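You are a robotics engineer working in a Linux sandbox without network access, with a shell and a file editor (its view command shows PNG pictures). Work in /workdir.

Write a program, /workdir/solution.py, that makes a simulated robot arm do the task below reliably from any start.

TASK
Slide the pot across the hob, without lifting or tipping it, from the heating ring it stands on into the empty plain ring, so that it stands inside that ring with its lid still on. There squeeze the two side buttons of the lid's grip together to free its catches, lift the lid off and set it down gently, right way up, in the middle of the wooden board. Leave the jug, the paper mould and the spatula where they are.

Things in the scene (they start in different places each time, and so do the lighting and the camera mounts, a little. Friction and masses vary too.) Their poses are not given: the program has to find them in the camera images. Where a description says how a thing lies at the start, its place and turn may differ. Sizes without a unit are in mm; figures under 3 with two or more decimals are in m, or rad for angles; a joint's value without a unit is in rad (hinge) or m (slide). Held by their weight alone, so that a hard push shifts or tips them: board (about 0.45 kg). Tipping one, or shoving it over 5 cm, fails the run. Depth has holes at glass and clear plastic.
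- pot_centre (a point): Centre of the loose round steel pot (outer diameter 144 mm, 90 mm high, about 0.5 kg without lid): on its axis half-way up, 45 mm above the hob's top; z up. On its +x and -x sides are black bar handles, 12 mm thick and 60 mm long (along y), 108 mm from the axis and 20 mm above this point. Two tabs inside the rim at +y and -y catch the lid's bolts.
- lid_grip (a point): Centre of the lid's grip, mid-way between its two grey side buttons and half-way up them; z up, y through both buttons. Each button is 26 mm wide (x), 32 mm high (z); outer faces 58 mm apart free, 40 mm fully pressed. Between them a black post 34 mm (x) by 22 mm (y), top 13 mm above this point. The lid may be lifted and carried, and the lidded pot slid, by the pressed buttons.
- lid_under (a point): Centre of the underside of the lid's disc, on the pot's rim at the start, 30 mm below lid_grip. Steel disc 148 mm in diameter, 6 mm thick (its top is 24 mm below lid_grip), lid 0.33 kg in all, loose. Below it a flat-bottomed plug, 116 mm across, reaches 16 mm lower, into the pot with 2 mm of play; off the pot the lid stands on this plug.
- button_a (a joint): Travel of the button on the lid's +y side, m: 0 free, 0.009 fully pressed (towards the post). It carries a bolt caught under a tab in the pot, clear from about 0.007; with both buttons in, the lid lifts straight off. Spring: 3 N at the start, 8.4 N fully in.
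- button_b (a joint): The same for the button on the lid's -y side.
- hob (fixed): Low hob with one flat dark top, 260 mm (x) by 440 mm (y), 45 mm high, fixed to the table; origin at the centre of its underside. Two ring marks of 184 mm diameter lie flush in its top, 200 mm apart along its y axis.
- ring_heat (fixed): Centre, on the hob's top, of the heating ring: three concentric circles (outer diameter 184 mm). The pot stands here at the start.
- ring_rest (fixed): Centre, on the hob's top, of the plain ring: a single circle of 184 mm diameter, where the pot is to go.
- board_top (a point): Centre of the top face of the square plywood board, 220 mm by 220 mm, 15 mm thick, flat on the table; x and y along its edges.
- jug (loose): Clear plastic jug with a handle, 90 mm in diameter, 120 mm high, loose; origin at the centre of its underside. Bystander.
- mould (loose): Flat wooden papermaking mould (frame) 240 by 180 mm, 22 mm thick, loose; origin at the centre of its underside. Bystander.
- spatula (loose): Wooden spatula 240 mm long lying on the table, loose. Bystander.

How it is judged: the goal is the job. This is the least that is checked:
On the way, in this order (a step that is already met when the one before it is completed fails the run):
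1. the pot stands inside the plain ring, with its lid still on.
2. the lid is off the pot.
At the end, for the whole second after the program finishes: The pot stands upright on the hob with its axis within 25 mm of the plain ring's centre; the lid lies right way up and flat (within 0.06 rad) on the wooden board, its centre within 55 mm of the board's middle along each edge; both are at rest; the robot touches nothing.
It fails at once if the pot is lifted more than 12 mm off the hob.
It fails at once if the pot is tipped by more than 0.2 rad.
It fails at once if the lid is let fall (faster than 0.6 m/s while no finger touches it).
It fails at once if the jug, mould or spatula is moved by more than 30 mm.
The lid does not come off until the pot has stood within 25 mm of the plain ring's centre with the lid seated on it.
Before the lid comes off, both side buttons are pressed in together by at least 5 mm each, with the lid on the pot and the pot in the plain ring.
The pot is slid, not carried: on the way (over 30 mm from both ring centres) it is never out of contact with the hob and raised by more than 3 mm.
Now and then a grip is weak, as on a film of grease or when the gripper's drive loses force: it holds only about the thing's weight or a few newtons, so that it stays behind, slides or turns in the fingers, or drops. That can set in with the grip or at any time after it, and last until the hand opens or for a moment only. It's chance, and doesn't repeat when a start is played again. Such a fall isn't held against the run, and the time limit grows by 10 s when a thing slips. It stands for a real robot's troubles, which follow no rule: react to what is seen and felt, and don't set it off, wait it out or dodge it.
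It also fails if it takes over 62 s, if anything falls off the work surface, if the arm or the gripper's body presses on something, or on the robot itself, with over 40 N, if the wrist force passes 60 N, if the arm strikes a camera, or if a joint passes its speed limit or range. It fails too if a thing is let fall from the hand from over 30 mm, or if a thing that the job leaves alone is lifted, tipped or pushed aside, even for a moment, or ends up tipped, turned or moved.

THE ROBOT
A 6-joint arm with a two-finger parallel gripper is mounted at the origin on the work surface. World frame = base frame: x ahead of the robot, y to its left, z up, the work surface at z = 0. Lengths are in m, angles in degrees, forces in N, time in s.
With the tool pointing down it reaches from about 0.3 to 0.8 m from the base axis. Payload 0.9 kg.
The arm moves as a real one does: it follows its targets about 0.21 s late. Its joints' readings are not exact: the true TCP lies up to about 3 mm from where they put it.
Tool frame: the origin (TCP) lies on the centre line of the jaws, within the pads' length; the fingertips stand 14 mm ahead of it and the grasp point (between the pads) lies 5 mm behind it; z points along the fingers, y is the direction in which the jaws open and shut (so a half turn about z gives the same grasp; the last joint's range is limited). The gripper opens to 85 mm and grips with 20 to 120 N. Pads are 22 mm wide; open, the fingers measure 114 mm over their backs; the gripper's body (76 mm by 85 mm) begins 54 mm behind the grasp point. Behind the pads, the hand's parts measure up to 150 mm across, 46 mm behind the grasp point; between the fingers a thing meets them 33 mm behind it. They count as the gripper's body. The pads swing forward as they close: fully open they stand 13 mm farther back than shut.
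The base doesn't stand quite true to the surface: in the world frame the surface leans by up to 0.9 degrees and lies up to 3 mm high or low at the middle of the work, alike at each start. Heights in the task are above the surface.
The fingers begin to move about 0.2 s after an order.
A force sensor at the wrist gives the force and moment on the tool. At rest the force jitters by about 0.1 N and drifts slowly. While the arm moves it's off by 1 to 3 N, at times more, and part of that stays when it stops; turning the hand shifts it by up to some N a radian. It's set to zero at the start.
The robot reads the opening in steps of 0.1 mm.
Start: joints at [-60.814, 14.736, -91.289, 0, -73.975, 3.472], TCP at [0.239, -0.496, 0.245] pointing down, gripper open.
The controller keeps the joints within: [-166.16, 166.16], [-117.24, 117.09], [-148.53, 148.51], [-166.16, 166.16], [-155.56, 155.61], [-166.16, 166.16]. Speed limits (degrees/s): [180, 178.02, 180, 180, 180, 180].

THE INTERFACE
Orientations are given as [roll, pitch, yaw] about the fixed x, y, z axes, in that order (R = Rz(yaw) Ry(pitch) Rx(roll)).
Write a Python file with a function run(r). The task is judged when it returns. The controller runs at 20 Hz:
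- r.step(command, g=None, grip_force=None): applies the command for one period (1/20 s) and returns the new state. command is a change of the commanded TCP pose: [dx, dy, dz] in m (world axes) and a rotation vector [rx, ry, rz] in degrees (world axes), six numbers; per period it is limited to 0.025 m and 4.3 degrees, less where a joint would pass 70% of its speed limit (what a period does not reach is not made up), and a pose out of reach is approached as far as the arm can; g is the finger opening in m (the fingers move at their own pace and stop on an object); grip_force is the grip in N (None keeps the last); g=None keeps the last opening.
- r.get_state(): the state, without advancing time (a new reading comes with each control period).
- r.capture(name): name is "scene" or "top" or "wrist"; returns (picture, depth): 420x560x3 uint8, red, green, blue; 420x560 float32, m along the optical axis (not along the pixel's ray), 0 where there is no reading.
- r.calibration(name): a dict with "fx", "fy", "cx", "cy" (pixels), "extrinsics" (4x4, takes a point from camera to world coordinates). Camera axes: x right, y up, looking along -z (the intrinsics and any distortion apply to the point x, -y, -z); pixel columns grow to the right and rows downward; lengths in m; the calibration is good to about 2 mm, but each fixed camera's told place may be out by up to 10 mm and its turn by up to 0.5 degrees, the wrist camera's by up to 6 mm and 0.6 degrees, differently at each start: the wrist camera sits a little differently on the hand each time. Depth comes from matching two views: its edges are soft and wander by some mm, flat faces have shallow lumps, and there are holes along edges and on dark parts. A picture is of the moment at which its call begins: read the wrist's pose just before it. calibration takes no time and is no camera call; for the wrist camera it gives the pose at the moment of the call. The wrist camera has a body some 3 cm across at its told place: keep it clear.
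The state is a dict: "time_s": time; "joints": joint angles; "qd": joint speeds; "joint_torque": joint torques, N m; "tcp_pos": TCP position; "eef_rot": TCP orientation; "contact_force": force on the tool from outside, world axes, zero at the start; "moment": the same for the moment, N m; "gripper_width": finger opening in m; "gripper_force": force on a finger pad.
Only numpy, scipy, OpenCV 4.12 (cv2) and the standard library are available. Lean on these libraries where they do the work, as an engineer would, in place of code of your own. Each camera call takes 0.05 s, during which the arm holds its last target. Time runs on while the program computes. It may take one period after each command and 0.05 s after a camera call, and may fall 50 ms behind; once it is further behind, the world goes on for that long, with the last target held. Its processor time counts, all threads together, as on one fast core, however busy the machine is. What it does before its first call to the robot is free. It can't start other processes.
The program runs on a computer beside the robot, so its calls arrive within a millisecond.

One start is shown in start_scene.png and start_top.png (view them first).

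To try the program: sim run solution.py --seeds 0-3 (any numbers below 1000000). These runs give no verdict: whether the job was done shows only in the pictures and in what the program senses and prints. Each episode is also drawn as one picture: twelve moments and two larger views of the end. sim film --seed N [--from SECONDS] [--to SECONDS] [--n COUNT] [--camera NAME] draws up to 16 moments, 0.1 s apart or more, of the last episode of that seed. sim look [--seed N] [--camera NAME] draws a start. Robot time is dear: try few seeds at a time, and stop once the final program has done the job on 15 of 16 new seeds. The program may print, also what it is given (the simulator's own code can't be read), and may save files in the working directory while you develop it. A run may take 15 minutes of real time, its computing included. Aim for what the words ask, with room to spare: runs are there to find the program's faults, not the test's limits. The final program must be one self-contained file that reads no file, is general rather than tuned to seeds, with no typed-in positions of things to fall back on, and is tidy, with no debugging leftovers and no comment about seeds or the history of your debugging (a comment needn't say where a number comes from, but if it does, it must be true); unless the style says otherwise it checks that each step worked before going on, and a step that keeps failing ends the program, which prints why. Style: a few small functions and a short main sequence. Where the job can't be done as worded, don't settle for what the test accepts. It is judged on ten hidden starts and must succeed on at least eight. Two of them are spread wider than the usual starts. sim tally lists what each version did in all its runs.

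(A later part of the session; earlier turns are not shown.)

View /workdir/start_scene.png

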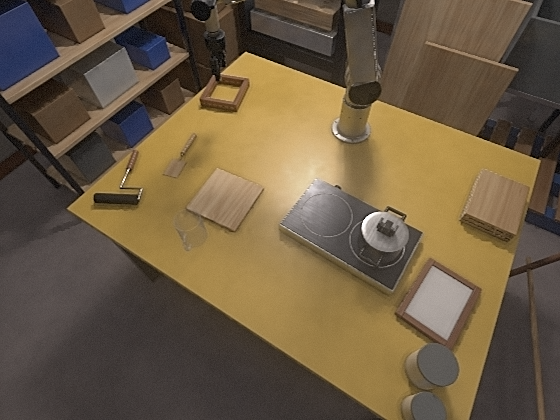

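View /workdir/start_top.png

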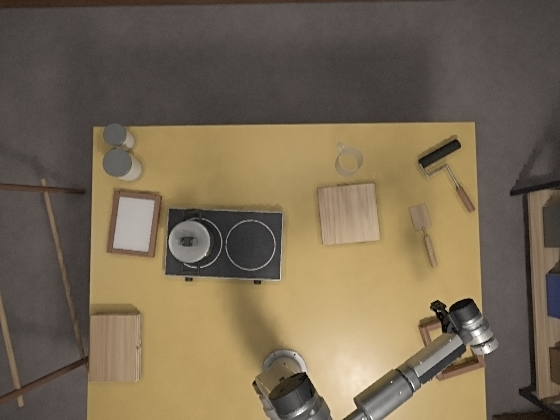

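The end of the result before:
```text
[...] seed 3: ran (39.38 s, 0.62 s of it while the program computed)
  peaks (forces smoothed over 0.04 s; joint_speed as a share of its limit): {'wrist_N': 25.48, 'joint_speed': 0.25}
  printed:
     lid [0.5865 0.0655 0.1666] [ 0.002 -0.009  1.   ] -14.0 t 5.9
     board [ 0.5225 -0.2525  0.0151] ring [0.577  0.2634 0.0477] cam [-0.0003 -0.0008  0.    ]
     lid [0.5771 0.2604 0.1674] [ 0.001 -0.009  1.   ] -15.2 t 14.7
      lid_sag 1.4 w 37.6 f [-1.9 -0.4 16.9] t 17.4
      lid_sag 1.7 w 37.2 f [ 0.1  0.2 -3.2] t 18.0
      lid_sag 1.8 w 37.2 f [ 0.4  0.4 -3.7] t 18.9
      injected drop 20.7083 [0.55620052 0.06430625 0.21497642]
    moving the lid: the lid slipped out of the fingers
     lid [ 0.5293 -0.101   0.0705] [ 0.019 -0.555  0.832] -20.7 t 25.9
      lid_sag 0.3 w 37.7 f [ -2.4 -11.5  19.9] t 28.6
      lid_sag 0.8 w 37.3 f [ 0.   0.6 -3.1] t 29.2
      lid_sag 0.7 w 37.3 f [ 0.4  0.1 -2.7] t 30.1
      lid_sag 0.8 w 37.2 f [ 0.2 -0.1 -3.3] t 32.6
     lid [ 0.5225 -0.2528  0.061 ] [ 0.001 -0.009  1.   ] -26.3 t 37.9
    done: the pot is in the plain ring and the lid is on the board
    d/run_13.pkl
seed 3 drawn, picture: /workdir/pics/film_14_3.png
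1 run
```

```bash
cd /workdir; sed -n 1,140p solution.py; echo ......; sed -n '/--- looking/,$p' solution.py; awk 'length>110' solution.py; python3 -m pyflakes solution.py
```

```bash
cd /workdir; sim run solution.py --seeds 100-107
```

```text
"""Slide the lidded pot into the plain ring, unlatch its lid and set the lid on the board.

The top camera finds hob and board roughly, the wrist camera measures board, ring and lid.
Pot and lid are both moved by the lid's pressed buttons. Units: m, rad, N, s.
"""
from collections import namedtuple

import cv2
import numpy as np
from scipy.spatial.transform import Rotation

cv2.setNumThreads(1)

# Sizes of the things
HOB_SIZE, HOB_HEIGHT = (0.26, 0.44), 0.045
RING_RADIUS, RING_SPACING = 0.092, 0.20
BOARD_SIZE = (0.22, 0.22)
POT_HEIGHT, LID_RADIUS = 0.090, 0.074
GRIP_SIZE = (0.034, 0.058)      # outline of post and free buttons, seen from above
GRIP_OVER_DISC = 0.024          # grip centre above the top of the lid's disc
GRIP_OVER_RIM = 0.030           # ... above the pot's rim
GRIP_OVER_PLUG = 0.046          # ... above the plug's bottom

# Robot
DT = 0.05
OPEN_WIDTH, PAD_WIDTH = 0.085, 0.022
GRIP_FORCE = 50.0
PRESSED_WIDTH = 0.041           # at most this opening with both buttons in
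EMPTY_WIDTH = 0.030             # below this opening the buttons are not between the pads
PAD_SWING = 0.002               # allowance for the pads' advance while they press the buttons
BUMP_FORCE = 15.0
VIEW_HEIGHT = 0.31
TRIES = 4
UP = np.array([0.0, 0.0, 1.0])

# Height map of the work area
CELL, MAP_ORIGIN, MAP_SHAPE = 0.005, np.array([0.1, -0.8]), (170, 320)

Lid = namedtuple("Lid", "grip normal axis")  # grip centre, disc normal, line through the buttons


class Failure(Exception):
    """The job cannot go on."""


class Setback(Exception):
    """One try went wrong; the hand should let go, look and try again."""


# ---------------------------------------------------------------- motion

class Arm:
    """Keeps the commanded pose and moves it smoothly."""

    def __init__(self, r):
        self.r = r
        self.state = r.get_state()
        self.pos, self.rot = self.measured()
        self.force_zero = np.zeros(3)
        self.camera_shift = np.zeros(3)  # correction to the wrist camera's place, tool frame

    def measured(self):
        return (np.array(self.state["tcp_pos"]),
                Rotation.from_euler("xyz", self.state["eef_rot"], degrees=True))

    @property
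    def force(self):
        return self.state["contact_force"] - self.force_zero

    @property
    def width(self):
        return self.state["gripper_width"]

    def step(self, pos, rot=None, **gripper):
        rot = self.rot if rot is None else rot
        turn = (rot * self.rot.inv()).as_rotvec(degrees=True)
        self.state = self.r.step(np.r_[pos - self.pos, turn], **gripper)
        self.pos, self.rot = np.array(pos), rot

    def wait(self, seconds):
        for _ in range(round(seconds / DT)):
            self.step(self.pos)

    def stop(self):
        """Take back the part of the command that the arm has not yet followed."""
        target = self.measured()[0]
        for _ in range(4):
            self.step(self.pos + np.clip(target - self.pos, -0.012, 0.012))

    def zero_force(self):
        readings = []
        for _ in range(3):
            self.step(self.pos)
            readings.append(self.state["contact_force"])
        self.force_zero = np.mean(readings, axis=0)

    def move(self, pos, rot=None, speed=0.35, watch=None):
        """Straight move with the given peak speed; watch(arm) is called after each period."""
        start, start_rot = self.pos, self.rot
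        turn = np.zeros(3) if rot is None else (rot * start_rot.inv()).as_rotvec()
        distance = np.linalg.norm(pos - start)
        seconds = max(1.5 * distance / speed, 1.5 * np.linalg.norm(turn), 2.2 * np.sqrt(distance), DT)
        for share in ease(seconds):
            self.step(start + share * (pos - start), Rotation.from_rotvec(share * turn) * start_rot)
            if watch:
                watch(self)


def ease(seconds):
    """Shares of a move, one per period, starting and ending at rest."""
    t = np.linspace(0, 1, int(np.ceil(seconds / DT)) + 1)[1:]
    return t * t * (3 - 2 * t)


def hand_rotation(facing, normal=UP, axis=None):
    """Fingers against `normal`, jaws along `axis`, camera on the side towards `facing`."""
    facing = np.r_[facing[:2], 0.0]
    y = np.cross(facing, normal) if axis is None else axis - (axis @ normal) * normal
    y = y / np.linalg.norm(y)
    x = np.cross(normal, y)
    if x @ facing < 0:
        x, y = -x, -y
    return Rotation.from_matrix(np.c_[x, y, -normal])


def grip_rotation(arm, lid):
    """Of the two ways to grip the lid, the one nearer to how the hand stands."""
    return hand_rotation(arm.rot.apply([1, 0, 0]), lid.normal, lid.axis)


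def watch_bump(arm):
    if np.linalg.norm(arm.force) > BUMP_FORCE:
        arm.stop()
        raise Setback("the hand met something")


def watch_lid(arm):
    if arm.width < EMPTY_WIDTH:
        raise Setback("the lid slipped out of the fingers")

......
# ---------------------------------------------------------------- looking

def look_from(arm, pos, rot):
    arm.move(pos, rot)
    arm.wait(0.45)
    arm.pos, arm.rot = arm.measured()
    return wrist_view(arm)


def look_down(arm, xy):
    """A wide view centred on `xy`."""
    rot = hand_rotation(xy)
    return look_from(arm, np.r_[xy, VIEW_HEIGHT] - rot.apply([0.04, 0, 0]), rot)


def look_at_lid(arm, lid):
    """Measure the lid from close by, with the hand lined up to grip it; None if it is not seen."""
    rot = grip_rotation(arm, lid)
    pos = lid.grip - rot.apply([0.02, 0, 0.075])
    if np.linalg.norm(pos[:2] - arm.pos[:2]) > 0.04 and pos[2] < arm.pos[2] - 0.08:
        arm.move(np.r_[pos[:2], arm.pos[2]], rot)
    return find_lid(look_from(arm, pos, rot))


def locate_lid(arm, expected, places):
    """Look where the lid is expected, then search the given places from high up."""
    lid = expected and look_at_lid(arm, expected)
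    for place in places:
        if lid:
            break
        arm.move(np.r_[arm.pos[:2], VIEW_HEIGHT])
        lid = find_lid(look_down(arm, place[:2]))
        lid = lid and look_at_lid(arm, lid)
    if not lid:
        raise Failure("the lid is not to be seen right way up")
    return lid


def survey(arm):
    """Board's top centre, plain ring's centre and the lid."""
    heights = height_map(View(arm.r, "top"))
    hob, hob_yaw = find_slab(heights, "hob", HOB_SIZE, (0.033, 0.2), np.radians(np.arange(-90, 90, 4)))
    board, board_yaw = find_board(heights, np.radians(np.arange(-45, 45, 5)))
    calibrate_wrist_camera(arm)

    view = look_down(arm, board)
    board = surface_point(view, find_board(height_map(view), board_yaw + np.radians([-3, 0, 3]))[0])

    view = look_down(arm, hob)
    lid = locate_lid(arm, find_lid(view), [hob])
    along = np.array([-np.sin(hob_yaw), np.cos(hob_yaw)])
    away_from_pot = along * np.sign((hob - lid.grip[:2]) @ along)
    return board, find_ring(view, hob + away_from_pot * RING_SPACING / 2), lid


# ---------------------------------------------------------------- handling

def resting_height(arm, load=6.0):
    """Next height command for a hand that rests lightly on the lid and never pulls it up."""
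    return min(arm.pos[2] + 1e-5 * (arm.force[2] - load), arm.measured()[0][2] + 0.0007)


def check_buttons(arm):
    if not EMPTY_WIDTH < arm.width < PRESSED_WIDTH:
        raise Setback(f"the buttons are not held in (opening {arm.width * 1000:.0f} mm)")


def squeeze_buttons(arm, lid):
    arm.zero_force()
    arm.move(lid.grip + 0.035 * lid.normal, grip_rotation(arm, lid), watch=watch_bump)
    arm.move(lid.grip, speed=0.08, watch=watch_bump)
    arm.step(arm.pos, g=GRIP_SIZE[1] + 0.004, grip_force=GRIP_FORCE)
    arm.wait(0.2)
    arm.zero_force()
    for width in np.linspace(GRIP_SIZE[1], EMPTY_WIDTH, 10):
        arm.step(arm.pos + PAD_SWING / 10 * lid.normal, g=width)
    arm.step(arm.pos, g=0.0)
    arm.wait(0.35)
    check_buttons(arm)


def let_go(arm):
    """Open the hand and back it off the grip."""
    arm.step(arm.pos, g=OPEN_WIDTH)
    for _ in range(40):
        arm.step(arm.pos)
        if arm.width > OPEN_WIDTH - 0.005:
            arm.move(arm.pos - arm.rot.apply([0, 0, 0.04]))
            return
    raise Failure("the hand does not open")


def slide(arm, shift):
    """Draw the gripped pot over the hob, with the height following the wrist force."""
    start = arm.pos
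    seconds = max(1.5 * np.linalg.norm(shift) / 0.08, 1.0)
    for share in np.r_[ease(seconds), np.ones(8)]:
        arm.step(np.r_[start[:2] + share * shift, max(resting_height(arm), start[2] - 0.008)])
        check_buttons(arm)
        if np.linalg.norm(arm.force[:2]) > 20.0 or arm.force[2] > 40.0:
            arm.stop()
            raise Setback("the pot does not slide freely")


def lift(arm, height):
    """Raise the hand to `height` in stages, putting the lid back if it does not follow."""
    start, sag = arm.measured()[0], lid_sag(arm)
    for rise in (0.008, 0.036):
        arm.move(np.r_[arm.pos[:2], start[2] + rise], speed=0.08, watch=watch_lid)
        arm.wait(0.35)
        slip = lid_sag(arm) - sag
        if slip > 0.004 or arm.force[2] < -7.0 or arm.width > PRESSED_WIDTH:
            lower_to_contact(arm, start[2] + max(slip, 0.0), margin=0.004)
            raise Setback("the lid did not come up freely in a firm grip")
    arm.move(np.r_[arm.pos[:2], max(arm.pos[2], height)], speed=0.2, watch=watch_lid)


def lower_to_contact(arm, height, margin=0.007):
    """Lower the held lid, slowly from `margin` above the hand's expected height, until it stands."""
    arm.move(np.r_[arm.pos[:2], min(arm.pos[2], height + margin)], speed=0.15, watch=watch_both)
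    arm.wait(0.25)
    limit = np.clip(arm.force[2], -4.0, 0.0) + 3.5
    while arm.force[2] < limit:
        if arm.pos[2] < height - 0.015:
            raise Setback("the lid met no surface")
        arm.step(arm.pos - 0.007 * DT * UP)
        watch_lid(arm)
    arm.stop()


def pot_in_ring(lid, ring):
    seated = abs(lid.grip[2] - ring[2] - POT_HEIGHT - GRIP_OVER_RIM) < 0.008 and lid.normal[2] > np.cos(0.06)
    if not seated:
        raise Failure("the lid is not seated on the upright pot")
    return np.linalg.norm((ring - lid.grip)[:2]) < 0.008


def lid_on_board(lid, board):
    offset = lid.grip - board - GRIP_OVER_PLUG * UP
    return np.linalg.norm(offset[:2]) < 0.02 and abs(offset[2]) < 0.008 and lid.normal[2] > np.cos(0.04)


def slide_pot(arm, lid, ring):
    """Bring the pot into the ring; returns the lid as seen there."""
    for _ in range(TRIES):
        try:
            squeeze_buttons(arm, lid)
            slide(arm, (ring - lid.grip)[:2])
        except Setback as setback:
            print(f"sliding the pot: {setback}")
        expected = lid._replace(grip=np.r_[arm.pos[:2], lid.grip[2]])
        let_go(arm)
        lid = locate_lid(arm, expected, [expected.grip])
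        if pot_in_ring(lid, ring):
            return lid
    raise Failure("the pot could not be slid into the plain ring")


def move_lid(arm, lid, ring, board):
    """Take the lid off and set it on the board, picking it up again wherever it lands."""
    travel_height = ring[2] + POT_HEIGHT + GRIP_OVER_PLUG + 0.03
    for _ in range(TRIES):
        expected = lid
        try:
            squeeze_buttons(arm, lid)
            lift(arm, travel_height + LID_RADIUS * np.hypot(*lid.normal[:2]))
            expected = None
            arm.move(np.r_[board[:2], arm.pos[2]], hand_rotation(board), speed=0.25, watch=watch_lid)
            arm.wait(0.3)
            lower_to_contact(arm, board[2] + GRIP_OVER_PLUG + lid_sag(arm))
            expected = Lid(board + GRIP_OVER_PLUG * UP, UP, arm.rot.apply([0, 1, 0]))
        except Setback as setback:
            print(f"moving the lid: {setback}")
        last_held = arm.measured()[0]
        let_go(arm)
        lid = locate_lid(arm, expected, [last_held, board, ring])
        if lid_on_board(lid, board):
            return
    raise Failure("the lid could not be set on the board")


def run(r):
    arm = Arm(r)
    try:
        board, ring, lid = survey(arm)
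        lid = slide_pot(arm, lid, ring)
        move_lid(arm, lid, ring, board)
        print("done: the pot is in the plain ring and the lid is on the board")
    except Failure as failure:
        print(f"stopped: {failure}")
```

```text
seed 100: ran (29.28 s, 0.88 s of it while the program computed)
  peaks (forces smoothed over 0.04 s; joint_speed as a share of its limit): {'wrist_N': 25.34, 'joint_speed': 0.2}
  printed:
    done: the pot is in the plain ring and the lid is on the board
seed 101: ran (29.82 s, 0.42 s of it while the program computed)
  peaks (forces smoothed over 0.04 s; joint_speed as a share of its limit): {'wrist_N': 25.66, 'joint_speed': 0.25}
  printed:
    done: the pot is in the plain ring and the lid is on the board
seed 102: ran (28.54 s, 0.44 s of it while the program computed)
  peaks (forces smoothed over 0.04 s; joint_speed as a share of its limit): {'wrist_N': 24.34, 'joint_speed': 0.31}
  printed:
    done: the pot is in the plain ring and the lid is on the board
seed 103: ran (28.47 s, 0.62 s of it while the program computed)
  peaks (forces smoothed over 0.04 s; joint_speed as a share of its limit): {'wrist_N': 22.5, 'joint_speed': 0.2}
  printed:
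    done: the pot is in the plain ring and the lid is on the board
seed 104: ran (28.17 s, 0.82 s of it while the program computed)
  peaks (forces smoothed over 0.04 s; joint_speed as a share of its limit): {'wrist_N': 23.43, 'joint_speed': 0.33}
  printed:
    done: the pot is in the plain ring and the lid is on the board
seed 105: ran (31.52 s, 0.62 s of it while the program computed)
  peaks (forces smoothed over 0.04 s; joint_speed as a share of its limit): {'wrist_N': 23.06, 'joint_speed': 0.22}
  printed:
    done: the pot is in the plain ring and the lid is on the board
seed 106: ran (30.33 s, 0.88 s of it while the program computed)
  peaks (forces smoothed over 0.04 s; joint_speed as a share of its limit): {'wrist_N': 22.68, 'joint_speed': 0.33}
  printed:
    done: the pot is in the plain ring and the lid is on the board
seed 107: ran (29.92 s, 0.72 s of it while the program computed)
  peaks (forces smoothed over 0.04 s; joint_speed as a share of its limit): {'wrist_N': 24.87, 'joint_speed': 0.22}
  printed:
    done: the pot is in the plain ring and the lid is on the board
seed 100 drawn, picture: /workdir/pics/film_22_100.png
seed 101 drawn, picture: /workdir/pics/film_22_101.png
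seed 102 drawn, picture: /workdir/pics/film_22_102.png
seed 103 drawn, picture: /workdir/pics/film_22_103.png
seed 104 drawn, picture: /workdir/pics/film_22_104.png
seed 105 drawn, picture: /workdir/pics/film_22_105.png
seed 106 drawn, picture: /workdir/pics/film_22_106.png
seed 107 drawn, picture: /workdir/pics/film_22_107.png
8 run
```

```bash
cd /workdir; sed -i 's/^HOB_SIZE, HOB_HEIGHT = .*/HOB_SIZE = (0.26, 0.44)/' solution.py; grep -c HOB_HEIGHT solution.py; sim run solution.py --seeds 108-115 | grep -v drawn; python3 - <<'E'
import cv2,glob,numpy as np
T=[]
for s in range(100,116):
    im=cv2.imread(glob.glob(f'pics/film_*_{s}.png')[0])[675:]
    w=cv2.resize(im[:,:600],(280,210)); t=cv2.resize(im[120:310,690:1080],(431,210))
    x=np.hstack([t,w]); cv2.putText(x,str(s),(5,200),0,.7,(0,0,255),2); T.append(x)
for k in (0,1): cv2.imwrite(f'e{k}.png',np.vstack([np.hstack(T[i:i+2]) for i in range(8*k,8*k+8,2)]))
E
```

View /workdir/e0.png

View /workdir/e1.png

```text
0
seed 108: ran (29.07 s, 0.72 s of it while the program computed)
  peaks (forces smoothed over 0.04 s; joint_speed as a share of its limit): {'wrist_N': 22.94, 'joint_speed': 0.18}
  printed:
    done: the pot is in the plain ring and the lid is on the board
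seed 109: ran (27.97 s, 0.62 s of it while the program computed)
  peaks (forces smoothed over 0.04 s; joint_speed as a share of its limit): {'wrist_N': 26.0, 'joint_speed': 0.25}
  printed:
    done: the pot is in the plain ring and the lid is on the board
seed 110: ran (29.27 s, 0.67 s of it while the program computed)
  peaks (forces smoothed over 0.04 s; joint_speed as a share of its limit): {'wrist_N': 25.21, 'joint_speed': 0.31}
  printed:
    done: the pot is in the plain ring and the lid is on the board
seed 111: ran (29.01 s, 0.96 s of it while the program computed)
  peaks (forces smoothed over 0.04 s; joint_speed as a share of its limit): {'wrist_N': 24.6, 'joint_speed': 0.34}
  printed:
    done: the pot is in the plain ring and the lid is on the board
seed 112: ran (28.6 s, 0.85 s of it while the program computed)
  peaks (forces smoothed over 0.04 s; joint_speed as a share of its limit): {'wrist_N': 22.81, 'joint_speed': 0.35}
  printed:
    done: the pot is in the plain ring and the lid is on the board
seed 113: ran (30.06 s, 0.71 s of it while the program computed)
  peaks (forces smoothed over 0.04 s; joint_speed as a share of its limit): {'wrist_N': 28.99, 'joint_speed': 0.24}
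  printed:
    done: the pot is in the plain ring and the lid is on the board
seed 114: ran (28.29 s, 0.59 s of it while the program computed)
  peaks (forces smoothed over 0.04 s; joint_speed as a share of its limit): {'wrist_N': 26.21, 'joint_speed': 0.26}
  printed:
    done: the pot is in the plain ring and the lid is on the board
seed 115: ran (29.88 s, 0.73 s of it while the program computed)
  peaks (forces smoothed over 0.04 s; joint_speed as a share of its limit): {'wrist_N': 23.43, 'joint_speed': 0.19}
  printed:
    done: the pot is in the plain ring and the lid is on the board
8 run
```

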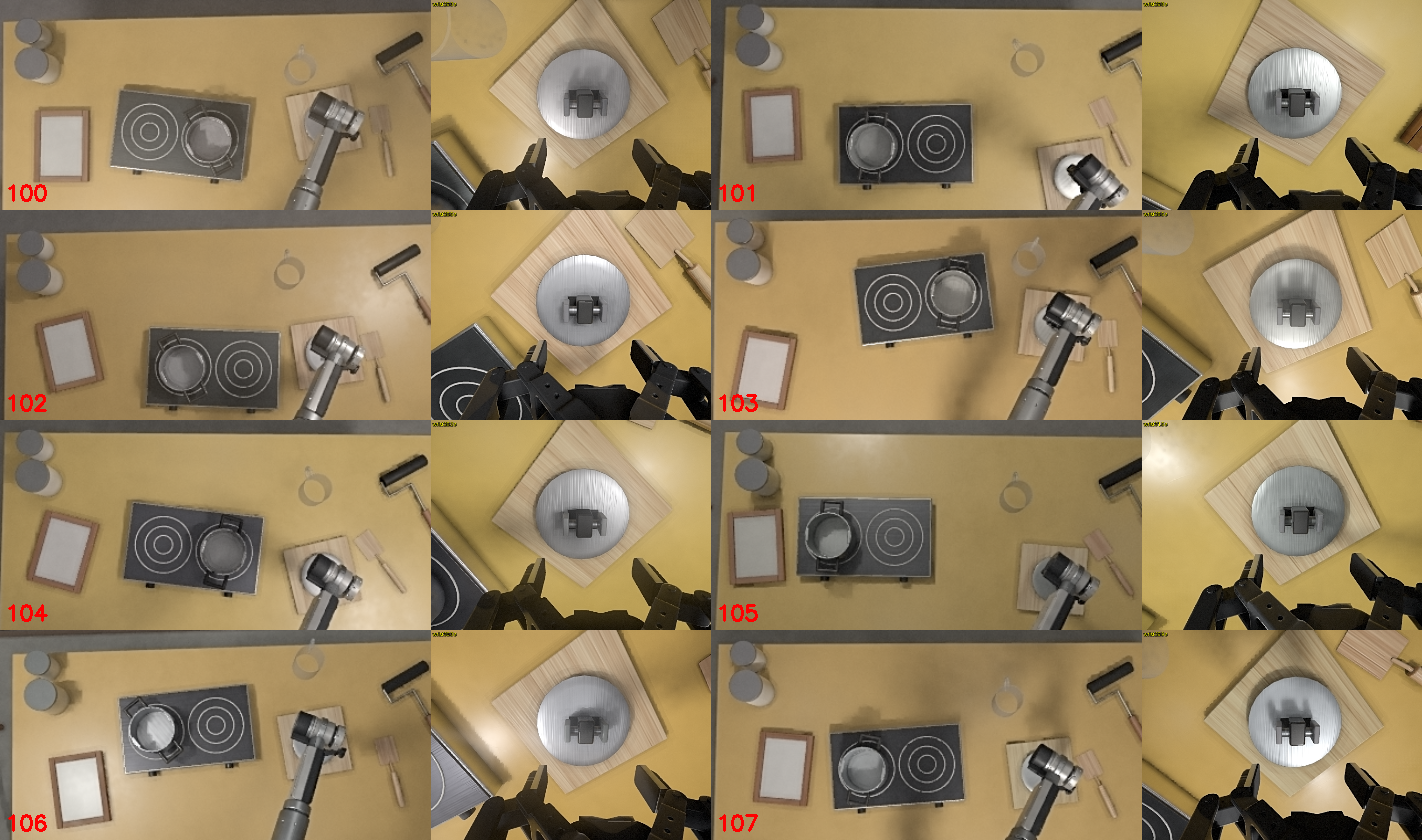

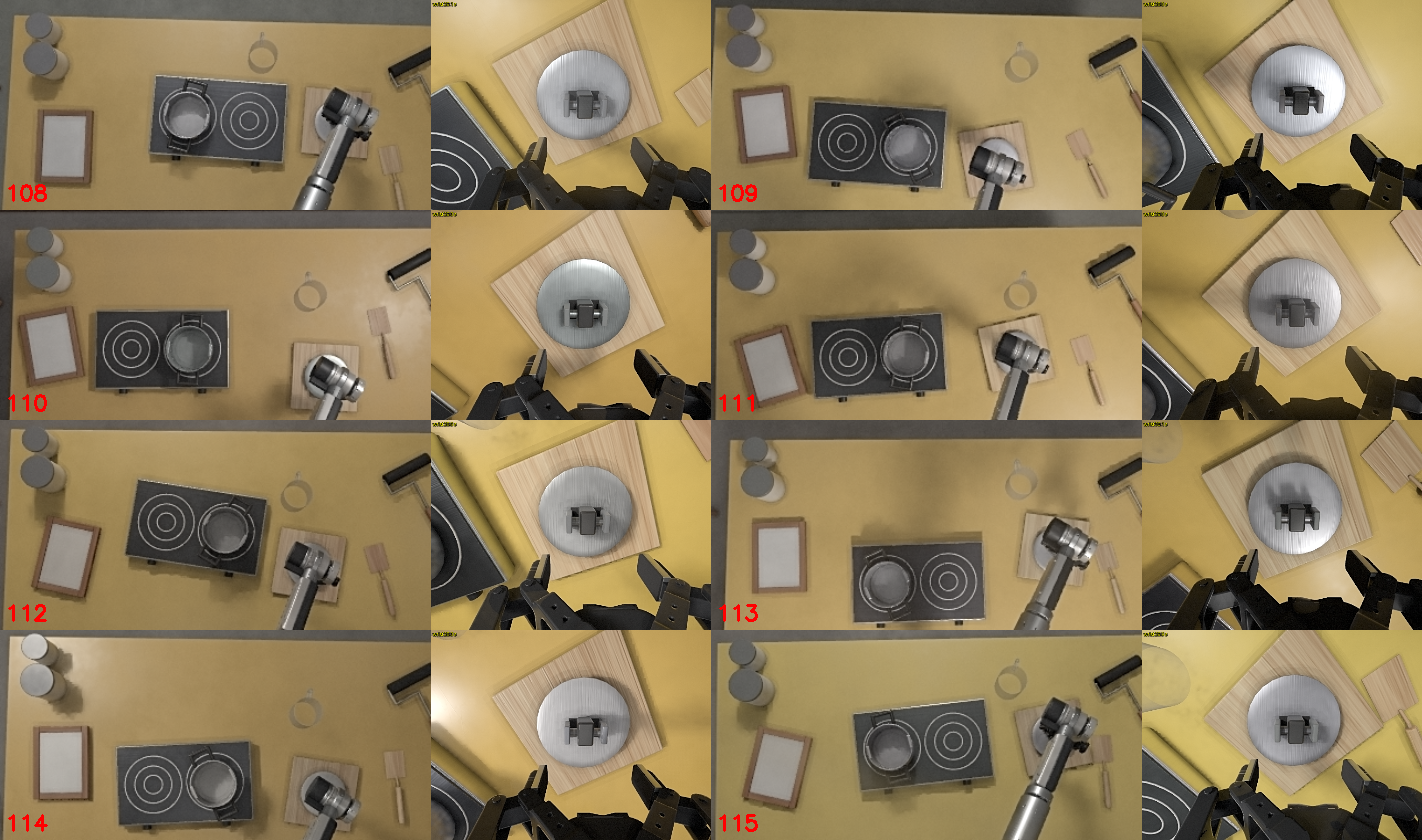

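```bash
cd /workdir; sim tally; python3 - <<'E'
import pickle,numpy as np
for k in range(4,14):
    l,_=pickle.load(open(f'd/run_{k}.pkl','rb'))
    F=np.array([x['contact_force'] for x in l if 'slide<' in x['where']])
    print(k,F[:,2].min().round(1),F[:,2].max().round(1),np.hypot(*F[:,:2].T).max().round(1))
E
mkdir -p dev && mv an.py a2.py lib.py rec0.py rec1.py off.py dev.py drop_*.py show.py marg.py ed.py m.png m2.png e0.png e1.png d dev/; rm -rf __pycache__; ls
```

```text
version 1, rec0.py: 1 runs, on seeds 1; peak wrist force 0 N, highest fall 0 mm, largest shift of a thing to be left alone 0 mm
version 2, rec1.py: 1 runs, on seeds 2; peak wrist force 1 N, highest fall 0 mm, largest shift of a thing to be left alone 0 mm
version 3, dev.py: 8 runs, on seeds 1-8; peak wrist force 31 N, highest fall 1 mm, largest shift of a thing to be left alone 0 mm
version 4, drop_a.py: 1 runs, on seeds 3; peak wrist force 25 N, highest fall 22 mm, largest shift of a thing to be left alone 0 mm
version 5, drop_b.py: 1 runs, on seeds 5; peak wrist force 25 N, highest fall 102 mm, largest shift of a thing to be left alone 0 mm
version 6, drop_c.py: 1 runs, on seeds 8; peak wrist force 32 N, highest fall 124 mm, largest shift of a thing to be left alone 0 mm
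version 7, drop_d.py: 1 runs, on seeds 3; peak wrist force 26 N, highest fall 91 mm, largest shift of a thing to be left alone 0 mm
version 8, solution.py: 8 runs, on seeds 100-107; peak wrist force 26 N, highest fall 1 mm, largest shift of a thing to be left alone 0 mm
version 9, solution.py as it stands: 8 runs, on seeds 108-115; peak wrist force 29 N, highest fall 1 mm, largest shift of a thing to be left alone 0 mm
4 13.6 16.2 4.0
5 10.3 16.8 5.2
6 9.4 17.5 6.1
7 11.0 17.9 6.2
8 12.3 16.9 5.7
9 6.3 18.3 4.1
10 10.1 16.8 5.9
11 13.7 15.6 4.0
12 12.5 17.4 6.4
13 9.8 16.8 5.8
dev
pics
solution.py
start_scene.png
start_top.png
```

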